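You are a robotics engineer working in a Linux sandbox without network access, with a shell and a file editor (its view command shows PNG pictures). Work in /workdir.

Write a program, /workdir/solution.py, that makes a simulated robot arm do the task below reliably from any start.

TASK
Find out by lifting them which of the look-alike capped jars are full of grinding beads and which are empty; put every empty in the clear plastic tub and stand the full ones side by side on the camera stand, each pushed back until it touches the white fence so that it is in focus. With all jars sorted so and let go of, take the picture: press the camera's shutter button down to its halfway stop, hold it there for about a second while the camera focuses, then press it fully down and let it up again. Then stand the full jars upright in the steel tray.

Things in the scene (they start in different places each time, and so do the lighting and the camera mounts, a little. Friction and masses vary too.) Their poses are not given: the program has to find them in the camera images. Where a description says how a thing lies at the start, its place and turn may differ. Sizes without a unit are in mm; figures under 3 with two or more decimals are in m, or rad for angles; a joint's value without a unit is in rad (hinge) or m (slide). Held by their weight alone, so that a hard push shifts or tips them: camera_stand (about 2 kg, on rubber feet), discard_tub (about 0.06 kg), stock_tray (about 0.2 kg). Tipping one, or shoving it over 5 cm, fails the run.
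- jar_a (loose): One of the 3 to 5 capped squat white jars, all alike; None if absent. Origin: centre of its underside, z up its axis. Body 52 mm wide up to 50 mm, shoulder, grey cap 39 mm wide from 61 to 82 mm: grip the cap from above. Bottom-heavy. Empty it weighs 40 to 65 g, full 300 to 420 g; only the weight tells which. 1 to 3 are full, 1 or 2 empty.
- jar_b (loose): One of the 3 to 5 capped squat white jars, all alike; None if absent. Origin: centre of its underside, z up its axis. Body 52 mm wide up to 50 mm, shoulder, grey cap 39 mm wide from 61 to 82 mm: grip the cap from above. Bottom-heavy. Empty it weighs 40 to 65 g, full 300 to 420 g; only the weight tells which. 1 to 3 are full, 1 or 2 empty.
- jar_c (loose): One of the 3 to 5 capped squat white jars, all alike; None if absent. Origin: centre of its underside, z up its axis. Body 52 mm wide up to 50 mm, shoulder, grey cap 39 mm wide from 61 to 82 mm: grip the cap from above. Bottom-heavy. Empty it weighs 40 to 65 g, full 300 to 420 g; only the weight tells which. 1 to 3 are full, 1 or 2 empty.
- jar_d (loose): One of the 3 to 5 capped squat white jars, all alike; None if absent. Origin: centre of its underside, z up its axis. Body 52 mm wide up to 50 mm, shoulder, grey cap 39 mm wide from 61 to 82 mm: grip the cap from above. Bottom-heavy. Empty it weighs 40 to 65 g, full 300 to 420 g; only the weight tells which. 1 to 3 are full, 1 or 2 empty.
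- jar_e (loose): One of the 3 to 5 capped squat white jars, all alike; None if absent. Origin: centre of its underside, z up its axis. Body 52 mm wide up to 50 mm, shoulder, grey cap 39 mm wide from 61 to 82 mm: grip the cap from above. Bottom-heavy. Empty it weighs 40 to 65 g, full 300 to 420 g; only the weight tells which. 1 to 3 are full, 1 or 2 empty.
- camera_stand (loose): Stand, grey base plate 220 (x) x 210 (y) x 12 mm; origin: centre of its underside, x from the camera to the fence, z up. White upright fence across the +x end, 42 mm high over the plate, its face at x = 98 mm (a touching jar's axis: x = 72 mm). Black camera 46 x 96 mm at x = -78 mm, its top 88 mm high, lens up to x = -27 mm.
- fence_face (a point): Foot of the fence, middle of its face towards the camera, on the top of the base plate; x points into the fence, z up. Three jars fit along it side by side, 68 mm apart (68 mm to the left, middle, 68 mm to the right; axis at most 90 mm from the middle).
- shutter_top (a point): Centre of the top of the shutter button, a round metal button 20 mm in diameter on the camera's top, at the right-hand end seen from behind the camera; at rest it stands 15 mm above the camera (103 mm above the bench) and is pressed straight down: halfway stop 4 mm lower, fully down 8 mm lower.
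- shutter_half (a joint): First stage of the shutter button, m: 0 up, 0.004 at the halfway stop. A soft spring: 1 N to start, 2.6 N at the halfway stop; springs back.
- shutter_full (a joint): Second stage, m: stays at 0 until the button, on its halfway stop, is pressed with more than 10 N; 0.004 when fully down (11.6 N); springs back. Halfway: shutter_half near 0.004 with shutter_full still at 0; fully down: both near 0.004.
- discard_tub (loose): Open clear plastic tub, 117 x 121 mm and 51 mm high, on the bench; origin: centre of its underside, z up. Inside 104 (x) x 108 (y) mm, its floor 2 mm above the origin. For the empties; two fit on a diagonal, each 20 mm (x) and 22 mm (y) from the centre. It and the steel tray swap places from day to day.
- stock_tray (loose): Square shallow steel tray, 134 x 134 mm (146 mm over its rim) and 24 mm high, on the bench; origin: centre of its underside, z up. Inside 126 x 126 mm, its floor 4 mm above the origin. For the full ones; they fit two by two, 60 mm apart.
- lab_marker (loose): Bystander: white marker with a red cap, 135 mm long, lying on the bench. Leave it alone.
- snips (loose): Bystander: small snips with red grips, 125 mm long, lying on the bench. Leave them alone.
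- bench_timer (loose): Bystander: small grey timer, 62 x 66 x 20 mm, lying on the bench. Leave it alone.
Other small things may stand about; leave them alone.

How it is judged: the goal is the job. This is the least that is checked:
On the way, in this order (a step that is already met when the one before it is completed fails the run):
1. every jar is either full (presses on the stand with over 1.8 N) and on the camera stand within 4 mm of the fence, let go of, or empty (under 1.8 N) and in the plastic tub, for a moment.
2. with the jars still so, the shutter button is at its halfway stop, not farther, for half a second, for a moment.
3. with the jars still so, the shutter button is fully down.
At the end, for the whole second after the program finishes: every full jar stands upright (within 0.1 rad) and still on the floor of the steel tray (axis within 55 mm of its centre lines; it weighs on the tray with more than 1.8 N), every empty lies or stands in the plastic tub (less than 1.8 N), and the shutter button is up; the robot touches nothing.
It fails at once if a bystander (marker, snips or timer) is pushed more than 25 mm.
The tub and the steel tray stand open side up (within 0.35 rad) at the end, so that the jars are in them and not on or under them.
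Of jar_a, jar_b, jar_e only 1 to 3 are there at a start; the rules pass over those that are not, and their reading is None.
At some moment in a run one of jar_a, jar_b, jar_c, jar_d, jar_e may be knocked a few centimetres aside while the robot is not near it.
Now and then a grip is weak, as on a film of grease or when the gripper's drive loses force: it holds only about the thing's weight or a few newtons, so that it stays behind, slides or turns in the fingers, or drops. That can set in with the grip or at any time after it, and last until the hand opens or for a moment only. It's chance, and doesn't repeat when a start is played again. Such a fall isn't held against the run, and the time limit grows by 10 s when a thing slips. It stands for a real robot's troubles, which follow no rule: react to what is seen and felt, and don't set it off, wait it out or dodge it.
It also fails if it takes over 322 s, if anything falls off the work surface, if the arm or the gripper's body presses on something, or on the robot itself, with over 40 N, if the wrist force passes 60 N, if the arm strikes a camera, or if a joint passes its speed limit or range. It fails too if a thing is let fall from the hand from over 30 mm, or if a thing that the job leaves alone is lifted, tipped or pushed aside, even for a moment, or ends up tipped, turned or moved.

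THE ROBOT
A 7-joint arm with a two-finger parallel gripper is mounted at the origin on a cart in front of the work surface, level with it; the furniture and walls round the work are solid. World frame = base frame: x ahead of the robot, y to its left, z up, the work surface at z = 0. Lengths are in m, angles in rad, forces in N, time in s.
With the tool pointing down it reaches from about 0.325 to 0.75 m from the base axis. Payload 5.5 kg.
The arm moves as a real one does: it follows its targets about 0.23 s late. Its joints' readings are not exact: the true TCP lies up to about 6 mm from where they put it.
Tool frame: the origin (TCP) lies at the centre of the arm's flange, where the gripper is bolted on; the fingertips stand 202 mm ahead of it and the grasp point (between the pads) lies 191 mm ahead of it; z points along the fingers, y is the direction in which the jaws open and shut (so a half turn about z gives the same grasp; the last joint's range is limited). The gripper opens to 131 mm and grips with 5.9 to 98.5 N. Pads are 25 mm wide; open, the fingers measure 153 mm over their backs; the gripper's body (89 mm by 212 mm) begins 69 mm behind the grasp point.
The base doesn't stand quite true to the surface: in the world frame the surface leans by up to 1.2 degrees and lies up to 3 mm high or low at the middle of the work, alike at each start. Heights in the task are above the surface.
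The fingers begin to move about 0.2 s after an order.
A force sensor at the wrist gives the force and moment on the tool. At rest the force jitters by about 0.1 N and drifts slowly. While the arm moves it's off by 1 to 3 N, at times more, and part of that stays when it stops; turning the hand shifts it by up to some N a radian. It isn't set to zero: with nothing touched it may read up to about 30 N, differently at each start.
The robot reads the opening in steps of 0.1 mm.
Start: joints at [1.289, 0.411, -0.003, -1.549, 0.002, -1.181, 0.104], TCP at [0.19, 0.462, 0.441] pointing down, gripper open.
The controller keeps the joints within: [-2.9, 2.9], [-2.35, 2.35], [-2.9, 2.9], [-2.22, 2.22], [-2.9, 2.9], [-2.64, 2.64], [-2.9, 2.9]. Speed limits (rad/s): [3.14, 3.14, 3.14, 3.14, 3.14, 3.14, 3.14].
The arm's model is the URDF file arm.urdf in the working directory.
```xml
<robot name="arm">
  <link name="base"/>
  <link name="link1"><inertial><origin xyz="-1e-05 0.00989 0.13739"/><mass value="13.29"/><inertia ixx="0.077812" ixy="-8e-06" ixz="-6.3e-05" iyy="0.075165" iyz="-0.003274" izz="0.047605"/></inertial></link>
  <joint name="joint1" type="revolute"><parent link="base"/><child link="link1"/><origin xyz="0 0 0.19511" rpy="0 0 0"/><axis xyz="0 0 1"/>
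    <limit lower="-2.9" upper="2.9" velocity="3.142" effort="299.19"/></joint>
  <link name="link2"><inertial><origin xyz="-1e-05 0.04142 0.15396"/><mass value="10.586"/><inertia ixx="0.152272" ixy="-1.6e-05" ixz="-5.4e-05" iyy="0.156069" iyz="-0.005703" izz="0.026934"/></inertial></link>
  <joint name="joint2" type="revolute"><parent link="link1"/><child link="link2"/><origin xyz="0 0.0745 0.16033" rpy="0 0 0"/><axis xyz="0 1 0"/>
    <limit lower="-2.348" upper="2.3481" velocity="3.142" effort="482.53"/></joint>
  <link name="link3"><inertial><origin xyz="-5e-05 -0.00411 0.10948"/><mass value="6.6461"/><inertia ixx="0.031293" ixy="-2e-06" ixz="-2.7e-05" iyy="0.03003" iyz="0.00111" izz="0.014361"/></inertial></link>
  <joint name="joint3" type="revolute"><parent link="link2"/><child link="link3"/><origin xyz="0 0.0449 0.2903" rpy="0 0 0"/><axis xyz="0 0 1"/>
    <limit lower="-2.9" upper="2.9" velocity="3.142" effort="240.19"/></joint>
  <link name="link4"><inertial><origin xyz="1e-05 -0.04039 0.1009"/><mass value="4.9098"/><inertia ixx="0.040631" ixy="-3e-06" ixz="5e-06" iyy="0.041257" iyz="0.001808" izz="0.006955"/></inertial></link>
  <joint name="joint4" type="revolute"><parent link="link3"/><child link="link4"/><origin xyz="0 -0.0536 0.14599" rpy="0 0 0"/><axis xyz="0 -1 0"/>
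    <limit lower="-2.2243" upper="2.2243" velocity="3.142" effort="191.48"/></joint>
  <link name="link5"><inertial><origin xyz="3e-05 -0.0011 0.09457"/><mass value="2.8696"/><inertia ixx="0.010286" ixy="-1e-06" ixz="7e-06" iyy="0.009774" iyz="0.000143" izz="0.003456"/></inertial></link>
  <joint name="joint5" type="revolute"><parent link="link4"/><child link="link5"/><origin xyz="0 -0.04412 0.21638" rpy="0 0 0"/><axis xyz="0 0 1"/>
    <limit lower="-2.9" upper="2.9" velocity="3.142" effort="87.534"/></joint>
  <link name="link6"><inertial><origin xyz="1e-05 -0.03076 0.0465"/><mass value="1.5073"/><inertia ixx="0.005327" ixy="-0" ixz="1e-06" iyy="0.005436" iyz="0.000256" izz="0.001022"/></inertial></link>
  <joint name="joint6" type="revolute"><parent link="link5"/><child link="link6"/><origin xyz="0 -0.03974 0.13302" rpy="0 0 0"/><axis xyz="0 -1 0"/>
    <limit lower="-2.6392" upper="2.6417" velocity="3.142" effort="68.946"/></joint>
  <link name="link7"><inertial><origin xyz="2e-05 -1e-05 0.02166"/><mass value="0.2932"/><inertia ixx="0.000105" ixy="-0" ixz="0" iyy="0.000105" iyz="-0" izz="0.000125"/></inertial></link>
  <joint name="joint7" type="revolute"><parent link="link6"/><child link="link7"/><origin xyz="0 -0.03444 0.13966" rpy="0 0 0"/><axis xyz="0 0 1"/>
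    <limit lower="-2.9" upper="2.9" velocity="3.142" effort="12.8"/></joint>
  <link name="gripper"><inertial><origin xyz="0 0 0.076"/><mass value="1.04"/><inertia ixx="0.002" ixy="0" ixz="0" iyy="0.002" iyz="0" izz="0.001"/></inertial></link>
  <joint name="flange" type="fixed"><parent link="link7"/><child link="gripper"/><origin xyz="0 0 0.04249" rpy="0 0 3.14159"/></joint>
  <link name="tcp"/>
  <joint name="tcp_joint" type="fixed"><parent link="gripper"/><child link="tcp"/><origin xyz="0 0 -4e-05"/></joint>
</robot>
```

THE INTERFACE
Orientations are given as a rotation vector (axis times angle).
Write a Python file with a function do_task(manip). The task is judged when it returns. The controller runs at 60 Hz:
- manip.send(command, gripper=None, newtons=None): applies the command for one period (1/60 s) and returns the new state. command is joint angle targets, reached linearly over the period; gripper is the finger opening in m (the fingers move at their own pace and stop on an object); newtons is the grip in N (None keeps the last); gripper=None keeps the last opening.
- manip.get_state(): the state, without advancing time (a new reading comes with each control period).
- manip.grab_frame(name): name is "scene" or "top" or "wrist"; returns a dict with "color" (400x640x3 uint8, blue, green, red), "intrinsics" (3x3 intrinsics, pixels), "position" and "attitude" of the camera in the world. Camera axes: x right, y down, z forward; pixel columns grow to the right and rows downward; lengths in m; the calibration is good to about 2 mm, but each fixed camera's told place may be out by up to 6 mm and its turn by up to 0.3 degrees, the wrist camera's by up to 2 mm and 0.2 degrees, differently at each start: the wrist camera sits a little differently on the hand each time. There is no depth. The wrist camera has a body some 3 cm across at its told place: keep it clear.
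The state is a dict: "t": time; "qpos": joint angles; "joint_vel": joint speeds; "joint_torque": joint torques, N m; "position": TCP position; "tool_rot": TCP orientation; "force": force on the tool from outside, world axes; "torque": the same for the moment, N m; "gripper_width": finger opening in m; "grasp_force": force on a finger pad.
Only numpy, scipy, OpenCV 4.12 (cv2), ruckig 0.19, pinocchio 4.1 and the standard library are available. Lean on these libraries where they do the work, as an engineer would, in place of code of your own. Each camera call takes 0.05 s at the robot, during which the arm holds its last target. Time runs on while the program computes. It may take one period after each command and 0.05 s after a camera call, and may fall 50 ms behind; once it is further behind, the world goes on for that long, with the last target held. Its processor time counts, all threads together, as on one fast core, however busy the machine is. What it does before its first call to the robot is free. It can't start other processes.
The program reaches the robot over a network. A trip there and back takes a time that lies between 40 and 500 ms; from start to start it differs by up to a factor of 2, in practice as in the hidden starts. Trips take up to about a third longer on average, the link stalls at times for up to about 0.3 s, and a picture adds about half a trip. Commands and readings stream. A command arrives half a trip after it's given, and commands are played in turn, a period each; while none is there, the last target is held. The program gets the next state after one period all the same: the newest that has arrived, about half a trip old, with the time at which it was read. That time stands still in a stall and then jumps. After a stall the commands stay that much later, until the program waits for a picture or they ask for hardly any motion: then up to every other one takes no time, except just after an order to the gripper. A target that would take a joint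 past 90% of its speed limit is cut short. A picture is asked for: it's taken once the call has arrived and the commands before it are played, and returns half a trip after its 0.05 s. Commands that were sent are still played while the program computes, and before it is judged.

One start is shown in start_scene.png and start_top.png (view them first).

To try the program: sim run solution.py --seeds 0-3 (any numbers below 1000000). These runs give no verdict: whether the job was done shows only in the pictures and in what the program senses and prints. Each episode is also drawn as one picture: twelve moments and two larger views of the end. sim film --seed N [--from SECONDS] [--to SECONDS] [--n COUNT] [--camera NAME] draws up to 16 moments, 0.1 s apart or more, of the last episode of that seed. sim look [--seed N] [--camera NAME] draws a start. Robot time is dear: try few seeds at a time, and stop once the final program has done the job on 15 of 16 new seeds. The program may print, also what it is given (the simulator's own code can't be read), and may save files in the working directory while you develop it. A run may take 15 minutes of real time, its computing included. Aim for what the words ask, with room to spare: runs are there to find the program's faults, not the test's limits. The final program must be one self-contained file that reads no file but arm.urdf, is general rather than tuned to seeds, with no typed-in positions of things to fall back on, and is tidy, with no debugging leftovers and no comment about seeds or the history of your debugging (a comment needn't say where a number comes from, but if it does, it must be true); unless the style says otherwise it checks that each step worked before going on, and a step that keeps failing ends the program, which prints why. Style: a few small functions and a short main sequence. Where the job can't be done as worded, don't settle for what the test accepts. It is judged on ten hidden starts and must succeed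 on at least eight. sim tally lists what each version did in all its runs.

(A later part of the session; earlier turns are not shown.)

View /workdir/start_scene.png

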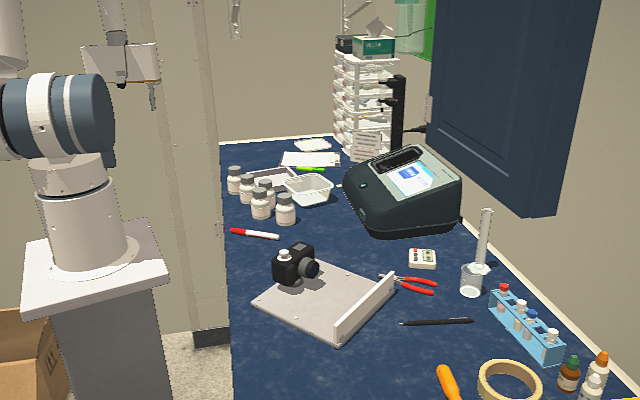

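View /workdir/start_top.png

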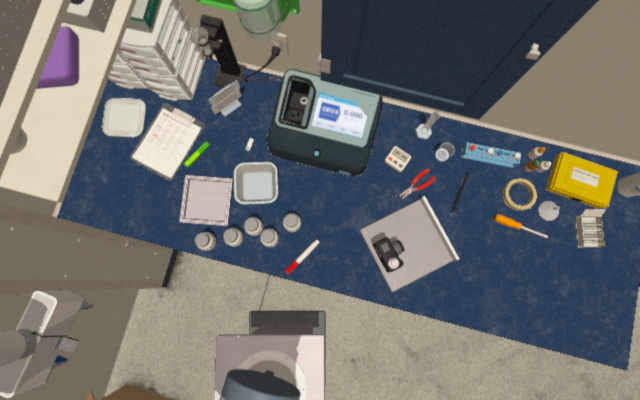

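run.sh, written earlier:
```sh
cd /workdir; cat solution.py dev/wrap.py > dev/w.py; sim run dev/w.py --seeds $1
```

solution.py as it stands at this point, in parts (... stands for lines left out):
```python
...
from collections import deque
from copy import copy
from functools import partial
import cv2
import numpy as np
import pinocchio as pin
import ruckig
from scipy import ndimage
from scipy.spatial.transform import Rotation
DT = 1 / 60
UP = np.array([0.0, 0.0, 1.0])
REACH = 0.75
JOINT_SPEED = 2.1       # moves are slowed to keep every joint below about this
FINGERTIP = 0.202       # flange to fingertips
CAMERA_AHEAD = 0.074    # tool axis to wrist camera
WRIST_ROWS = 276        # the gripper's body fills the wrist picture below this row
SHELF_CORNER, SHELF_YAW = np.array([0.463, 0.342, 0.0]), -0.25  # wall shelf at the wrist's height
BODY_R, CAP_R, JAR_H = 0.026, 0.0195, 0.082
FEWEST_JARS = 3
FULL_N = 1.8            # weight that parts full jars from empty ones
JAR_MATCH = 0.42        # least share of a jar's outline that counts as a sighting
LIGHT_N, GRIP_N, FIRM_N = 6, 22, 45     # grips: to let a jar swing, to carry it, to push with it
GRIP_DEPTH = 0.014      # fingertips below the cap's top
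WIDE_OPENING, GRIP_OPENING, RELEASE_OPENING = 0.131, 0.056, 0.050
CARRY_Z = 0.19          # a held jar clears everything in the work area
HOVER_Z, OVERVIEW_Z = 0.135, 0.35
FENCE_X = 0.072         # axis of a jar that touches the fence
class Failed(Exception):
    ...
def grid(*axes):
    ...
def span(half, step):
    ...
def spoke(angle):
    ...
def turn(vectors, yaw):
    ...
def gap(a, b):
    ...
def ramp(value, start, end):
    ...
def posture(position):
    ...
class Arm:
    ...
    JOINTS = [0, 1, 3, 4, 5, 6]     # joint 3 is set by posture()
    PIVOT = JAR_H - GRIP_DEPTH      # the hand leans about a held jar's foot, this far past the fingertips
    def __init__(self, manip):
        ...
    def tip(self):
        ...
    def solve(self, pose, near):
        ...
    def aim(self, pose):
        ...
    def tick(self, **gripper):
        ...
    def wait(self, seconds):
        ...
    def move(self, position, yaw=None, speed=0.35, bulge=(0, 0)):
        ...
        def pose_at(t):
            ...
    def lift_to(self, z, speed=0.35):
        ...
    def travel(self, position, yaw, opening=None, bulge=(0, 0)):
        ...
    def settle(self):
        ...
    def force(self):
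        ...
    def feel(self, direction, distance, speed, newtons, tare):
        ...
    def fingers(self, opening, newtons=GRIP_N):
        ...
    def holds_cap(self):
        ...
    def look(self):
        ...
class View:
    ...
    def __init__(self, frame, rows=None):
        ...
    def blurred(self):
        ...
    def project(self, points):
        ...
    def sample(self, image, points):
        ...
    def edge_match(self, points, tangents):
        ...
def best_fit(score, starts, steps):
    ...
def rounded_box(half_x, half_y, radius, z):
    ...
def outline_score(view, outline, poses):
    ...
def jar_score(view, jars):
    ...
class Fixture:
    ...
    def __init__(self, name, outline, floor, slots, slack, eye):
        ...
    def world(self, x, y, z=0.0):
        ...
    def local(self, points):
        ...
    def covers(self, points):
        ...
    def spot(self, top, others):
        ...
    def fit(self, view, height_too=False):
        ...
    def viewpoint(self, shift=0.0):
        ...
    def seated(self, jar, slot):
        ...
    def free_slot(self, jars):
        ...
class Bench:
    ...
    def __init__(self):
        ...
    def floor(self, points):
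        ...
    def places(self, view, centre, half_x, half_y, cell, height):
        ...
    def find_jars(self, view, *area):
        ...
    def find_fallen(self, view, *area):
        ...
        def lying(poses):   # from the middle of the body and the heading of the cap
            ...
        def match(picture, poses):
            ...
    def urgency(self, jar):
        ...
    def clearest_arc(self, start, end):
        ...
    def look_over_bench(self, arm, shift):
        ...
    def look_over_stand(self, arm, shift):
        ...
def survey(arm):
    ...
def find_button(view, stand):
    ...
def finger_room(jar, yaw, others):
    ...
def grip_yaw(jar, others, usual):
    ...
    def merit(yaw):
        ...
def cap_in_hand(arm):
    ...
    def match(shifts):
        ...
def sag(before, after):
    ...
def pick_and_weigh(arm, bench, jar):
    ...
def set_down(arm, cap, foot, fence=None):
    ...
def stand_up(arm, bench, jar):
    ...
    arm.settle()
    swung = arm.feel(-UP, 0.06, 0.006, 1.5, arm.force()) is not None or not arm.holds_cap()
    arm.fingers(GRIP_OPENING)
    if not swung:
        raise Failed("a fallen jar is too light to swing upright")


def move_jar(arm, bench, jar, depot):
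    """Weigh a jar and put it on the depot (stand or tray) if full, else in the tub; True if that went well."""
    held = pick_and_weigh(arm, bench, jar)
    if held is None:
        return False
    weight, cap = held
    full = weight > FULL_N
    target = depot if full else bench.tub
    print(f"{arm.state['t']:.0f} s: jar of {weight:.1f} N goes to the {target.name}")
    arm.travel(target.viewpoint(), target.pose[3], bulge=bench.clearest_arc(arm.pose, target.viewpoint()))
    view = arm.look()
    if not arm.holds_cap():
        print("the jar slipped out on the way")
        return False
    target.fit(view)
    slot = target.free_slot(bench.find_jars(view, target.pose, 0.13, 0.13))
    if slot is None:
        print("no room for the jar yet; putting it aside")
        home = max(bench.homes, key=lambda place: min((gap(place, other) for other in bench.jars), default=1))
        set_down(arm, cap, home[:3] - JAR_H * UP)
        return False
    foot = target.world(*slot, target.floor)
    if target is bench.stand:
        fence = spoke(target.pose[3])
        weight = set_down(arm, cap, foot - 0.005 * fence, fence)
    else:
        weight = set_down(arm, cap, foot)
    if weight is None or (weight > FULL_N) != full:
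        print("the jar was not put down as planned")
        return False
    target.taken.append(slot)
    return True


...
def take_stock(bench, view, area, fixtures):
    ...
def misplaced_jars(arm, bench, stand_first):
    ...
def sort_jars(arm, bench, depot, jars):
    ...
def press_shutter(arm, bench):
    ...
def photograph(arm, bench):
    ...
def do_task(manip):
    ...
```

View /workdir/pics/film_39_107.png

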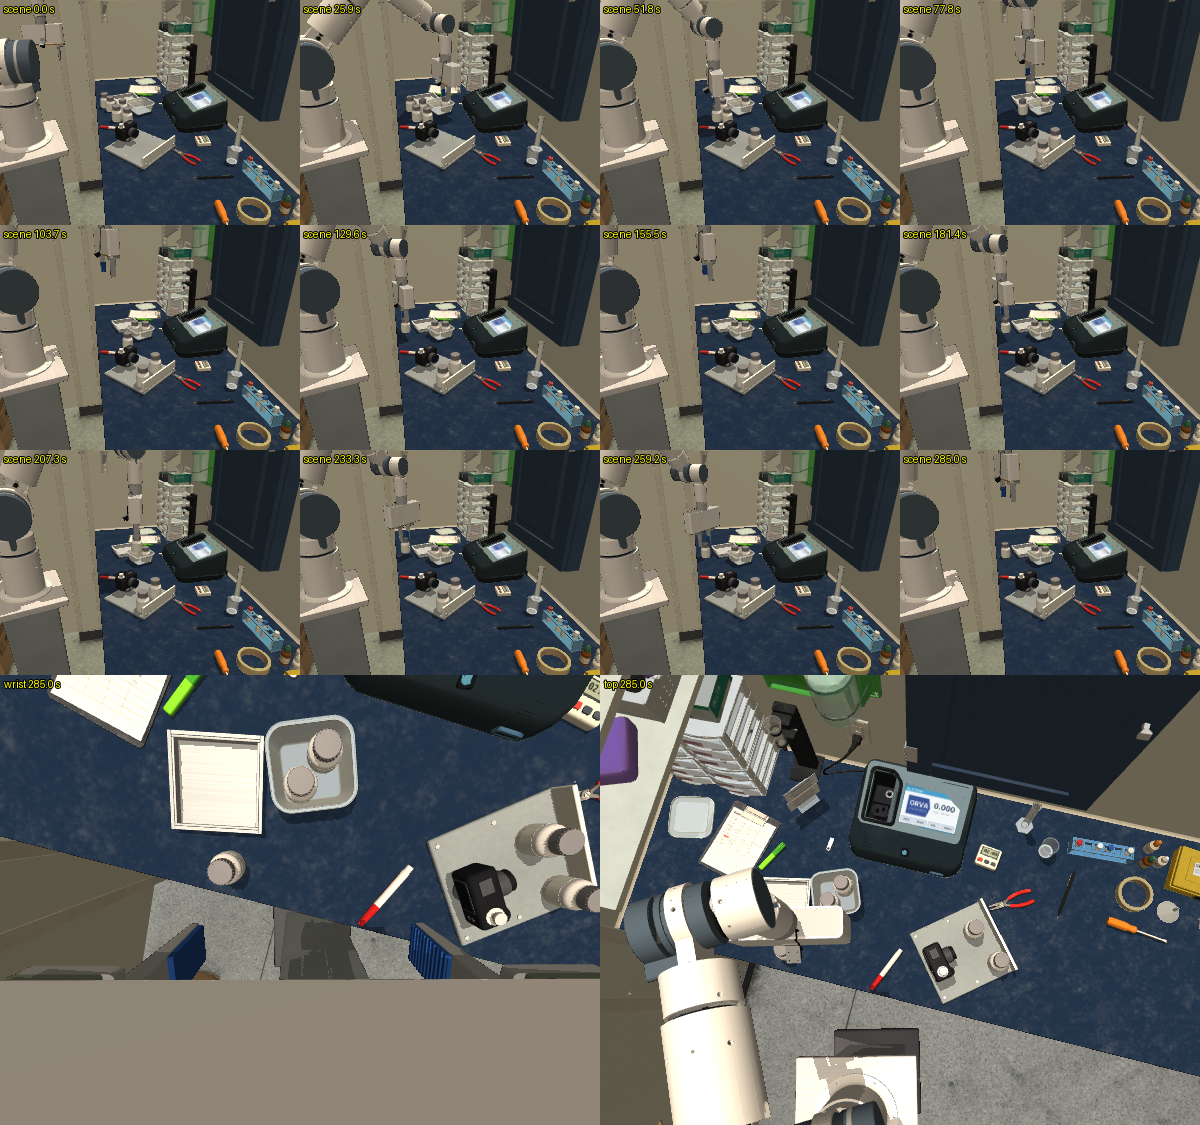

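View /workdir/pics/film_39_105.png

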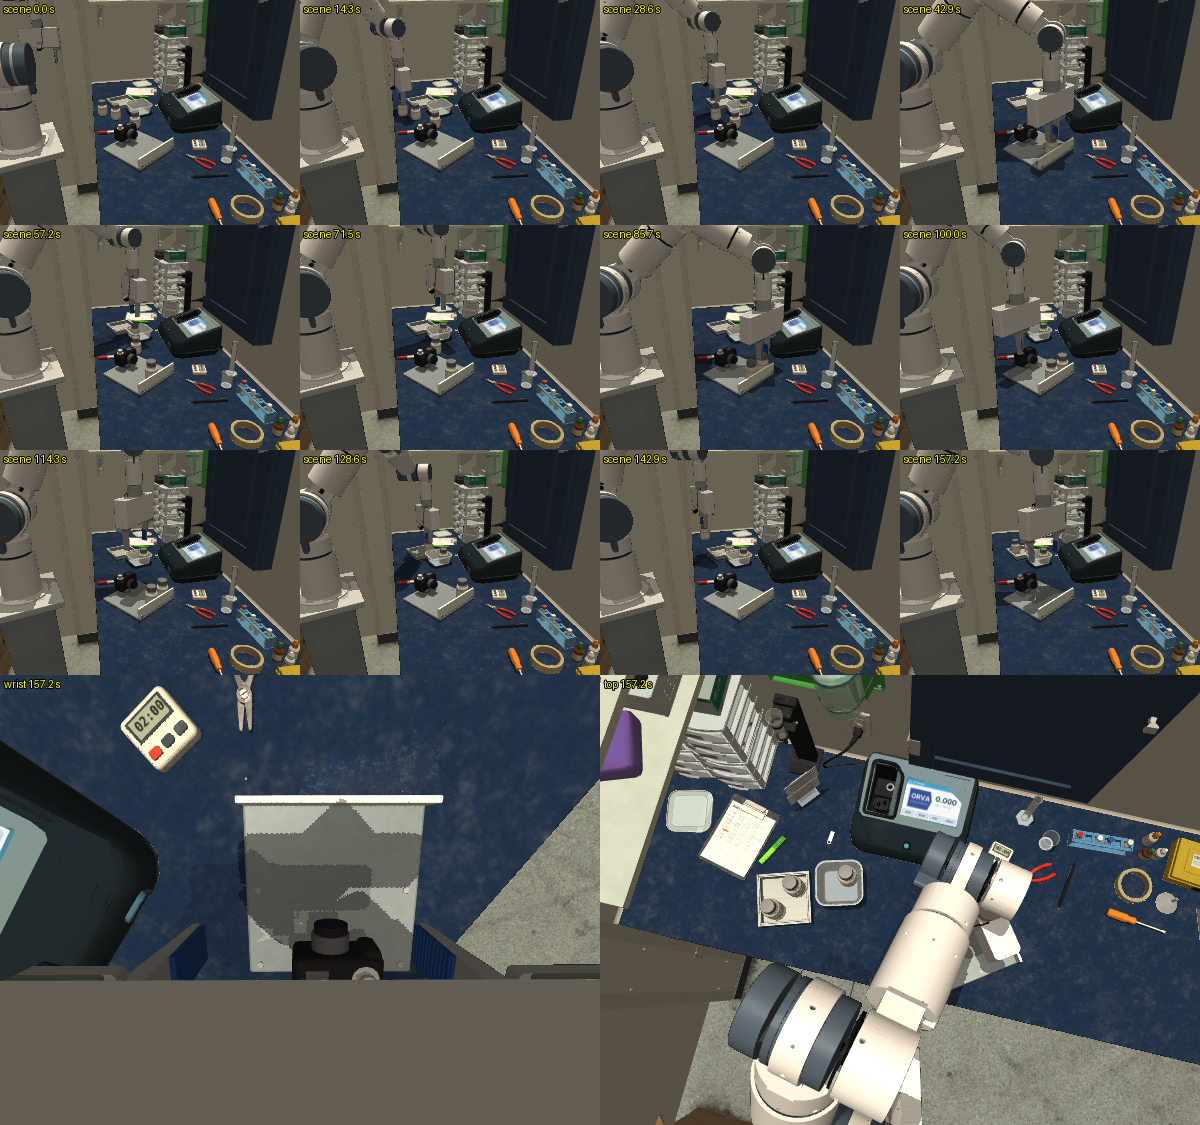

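```bash
cd /workdir && sim film --seed 105 --from 0 --to 72 --n 12 --camera top; sim film --seed 107 --from 44 --to 68 --n 12 --camera top
```

```text
picture: /workdir/pics/part_3_105.png
picture: /workdir/pics/part_4_107.png
```

View /workdir/pics/part_3_105.png

View /workdir/pics/part_4_107.png

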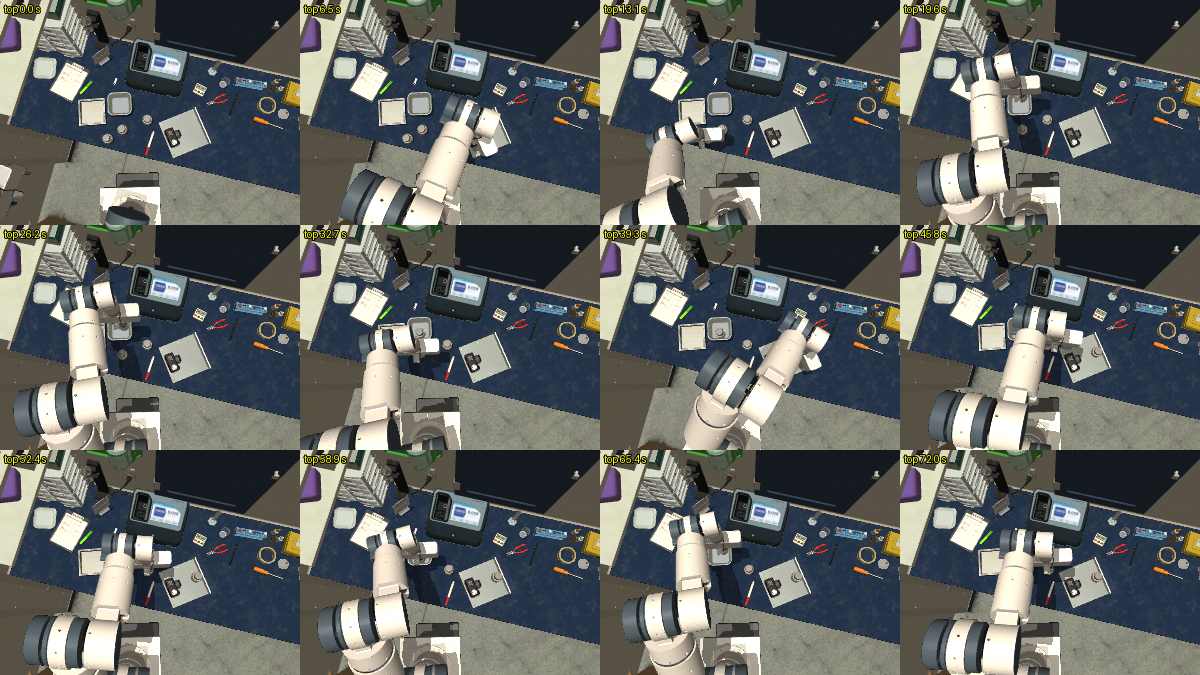

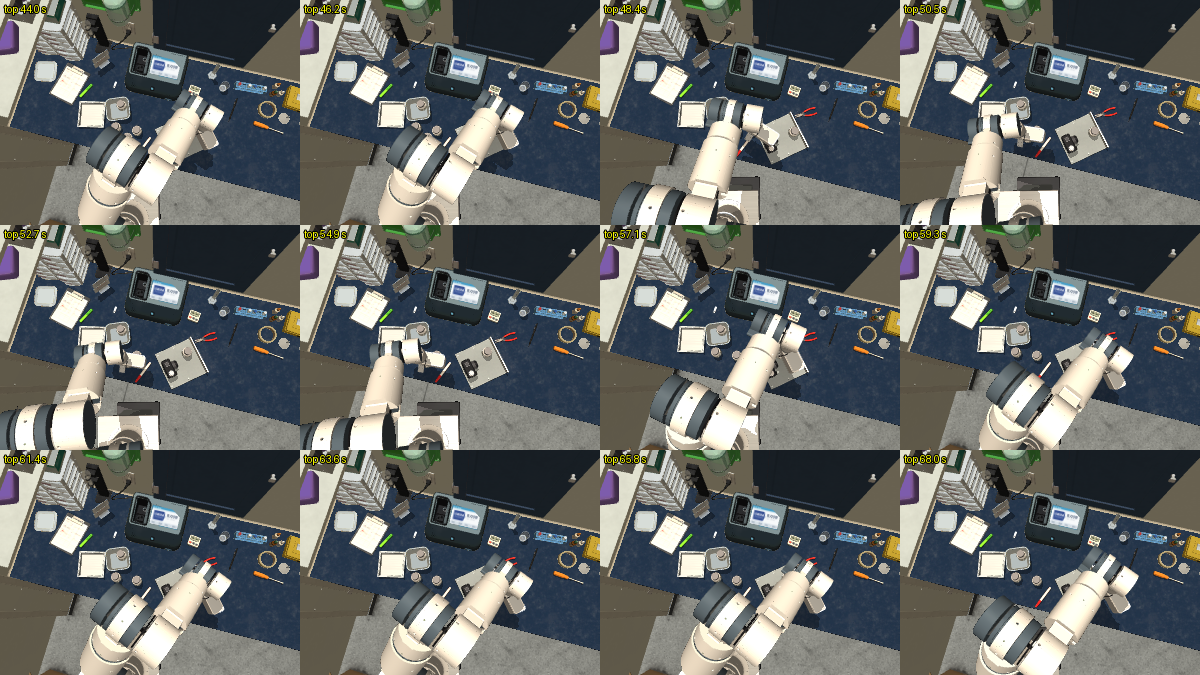

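```bash
cd /workdir && python3 - <<'E'
s=open('solution.py').read()
old=s[s.index("    slot = target.free_slot(bench.find_jars(view, target.pose, 0.13, 0.13))"):s.index("    foot = target.world(*slot, target.floor)")]
new='''    seen = bench.find_jars(view, target.pose, 0.13, 0.13)
    slot = target.free_slot(seen)
    if slot is None:
        put_aside(arm, bench, cap, target, seen)
        return False
'''
s=s.replace(old,new)
s=s.replace('''def move_jar(arm, bench, jar, depot):''','''def put_aside(arm, bench, cap, target, seen):
    """Park the held jar and come back, so that the next look finds the jar that is in its way."""
    print(f"a shifted jar blocks the {target.name}; putting this one aside")
    target.taken = [slot for slot in target.taken if any(gap(target.local(jar), slot) < 0.004 for jar in seen)]
    home = max(bench.homes, key=lambda place: min((gap(place, jar) for jar in bench.jars), default=1))
    set_down(arm, cap, home[:3] - JAR_H * UP)
    arm.travel(target.viewpoint(), target.pose[3], WIDE_OPENING)


def move_jar(arm, bench, jar, depot):''')
open('solution.py','w').write(s)
E
awk 'length>115' solution.py; cat dev/run.sh; bash dev/run.sh 107
```

```text
cd /workdir; cat solution.py dev/wrap.py > dev/w.py; sim run dev/w.py --seeds $1
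seed 107: ran (264.15 s, 8.7 s of it while the program computed)
  peaks (forces smoothed over 0.04 s; joint_speed as a share of its limit): {'wrist_N': 24.55, 'joint_speed': 0.59}
  printed:
       cap 15.4: score 0.56 [-0.5  0.5  0. ]
       cap 16.9: score 0.56 [-0.5  0.2  0. ]
    17 s: jar of 0.5 N goes to the tub
       cap 22.1: score 0.47 [-1.3  0.5  0. ]
       feel 24.9 [-0. -0. -1.] v 0.004 4.9
       cap 31.9: score 0.58 [-0.5  0.   0. ]
       cap 33.5: score 0.58 [-0.5  0.   0. ]
    34 s: jar of 4.0 N goes to the camera stand
       cap 39.4: score 0.54 [-1.3  0.2  0. ]
       feel 43.4 [ 0.4 -0.9  0. ] v 0.003 7.0
       feel 44.9 [-0. -0. -1.] v 0.004 3.7
       cap 52.4: score 0.55 [-0.  0.  0.]
       cap 53.9: score 0.55 [-0.3  0.2  0. ]
    54 s: jar of 3.3 N goes to the camera stand
       cap 59.4: score 0.55 [-1.3  0.2  0. ]
       feel 63.7 [ 0.4 -0.9  0. ] v 0.003 7.8
       feel 65.3 [-0. -0. -1.] v 0.004 4.2
       cap 72.7: score 0.57 [0.2 0.  0. ]
       cap 74.3: score 0.55 [-0.5  0.   0. ]
    74 s: jar of 0.5 N goes to the tub
       cap 79.2: score 0.51 [-1.5  0.5  0. ]
       feel 81.9 [-0. -0. -1.] v 0.004 4.7
       cap 88.5: score 0.50 [-0.8  0.   0. ]
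       cap 90.0: score 0.55 [-0.5  0.   0. ]
    90 s: jar of 3.5 N goes to the camera stand
    a shifted jar blocks the camera stand; putting this one aside
       cap 95.9: score 0.56 [-0.3  0.   0. ]
       feel 98.8 [-0. -0. -1.] v 0.004 4.5
       cap 107.7: score 0.55 [-0.5  0.2  0. ]
       cap 109.1: score 0.30 [2.  6.2 0. ]
    the grip did not hold; trying afresh
       cap 116.7: score 0.56 [-0.3  0.5  0. ]
       cap 118.2: score 0.55 [-0.5  0.8  0. ]
    118 s: jar of 3.5 N goes to the camera stand
       cap 122.6: score 0.54 [-0.5  0.5  0. ]
       feel 126.1 [ 0.4 -0.9  0. ] v 0.003 5.2
       feel 127.8 [-0. -0. -1.] v 0.004 4.4
       cap 139.8: score 0.59 [0.2 0.  0. ]
       cap 141.3: score 0.59 [0.2 0.  0. ]
    141 s: jar of 3.3 N goes to the camera stand
       cap 146.7: score 0.44 [-0.  1.  0.]
       feel 149.0 [ 0.4 -0.9  0. ] v 0.003 0.5
       feel 153.2 [-0. -0. -1.] v 0.004 14.2
    the jar was not put down as planned
       cap 161.9: score 0.52 [-0.   0.8  0. ]
       cap 163.3: score 0.52 [0.2 0.8 0. ]
    163 s: jar of 3.3 N goes to the camera stand
       cap 168.2: score 0.53 [-0.   0.5  0. ]
       feel 171.7 [ 0.4 -0.9  0. ] v 0.003 5.4
       feel 173.5 [-0. -0. -1.] v 0.004 4.2
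       feel 186.8 [-0. -0. -1.] v 0.003 8.7
       feel 190.5 [-0. -0. -1.] v 0.0005 1.4
       feel 194.1 [-0. -0. -1.] v 0.002 4.1
    194 s: shutter held with 6.7 N, fully pressed: True
       cap 206.4: score 0.47 [-0.5  0.8  0. ]
       cap 207.8: score 0.52 [-0.5  0.5  0. ]
    208 s: jar of 3.6 N goes to the tray
       cap 214.4: score 0.54 [-0.3  0.5  0. ]
       feel 217.9 [-0. -0. -1.] v 0.004 7.3
       cap 225.8: score 0.44 [-0.3  0.5  0. ]
       cap 227.3: score 0.50 [-0.3  0.5  0. ]
    227 s: jar of 3.4 N goes to the tray
       cap 233.6: score 0.55 [-0.8  1.   0. ]
       feel 236.5 [-0. -0. -1.] v 0.004 5.3
       cap 244.7: score 0.44 [-1.   0.5  0. ]
       cap 246.2: score 0.53 [-1.   0.5  0. ]
    246 s: jar of 4.1 N goes to the tray
       cap 252.3: score 0.49 [-0.8  0.8  0. ]
       feel 255.6 [-0. -0. -1.] v 0.004 6.9
    263 s: done; 3 full in the tray, 2 empty in the tub
    tag 66d3ce plane [0.0003 0.0089 0.0026] button [-0.0754 -0.028   0.103 ]
seed 107 drawn, picture: /workdir/pics/film_40_107.png
1 run
```

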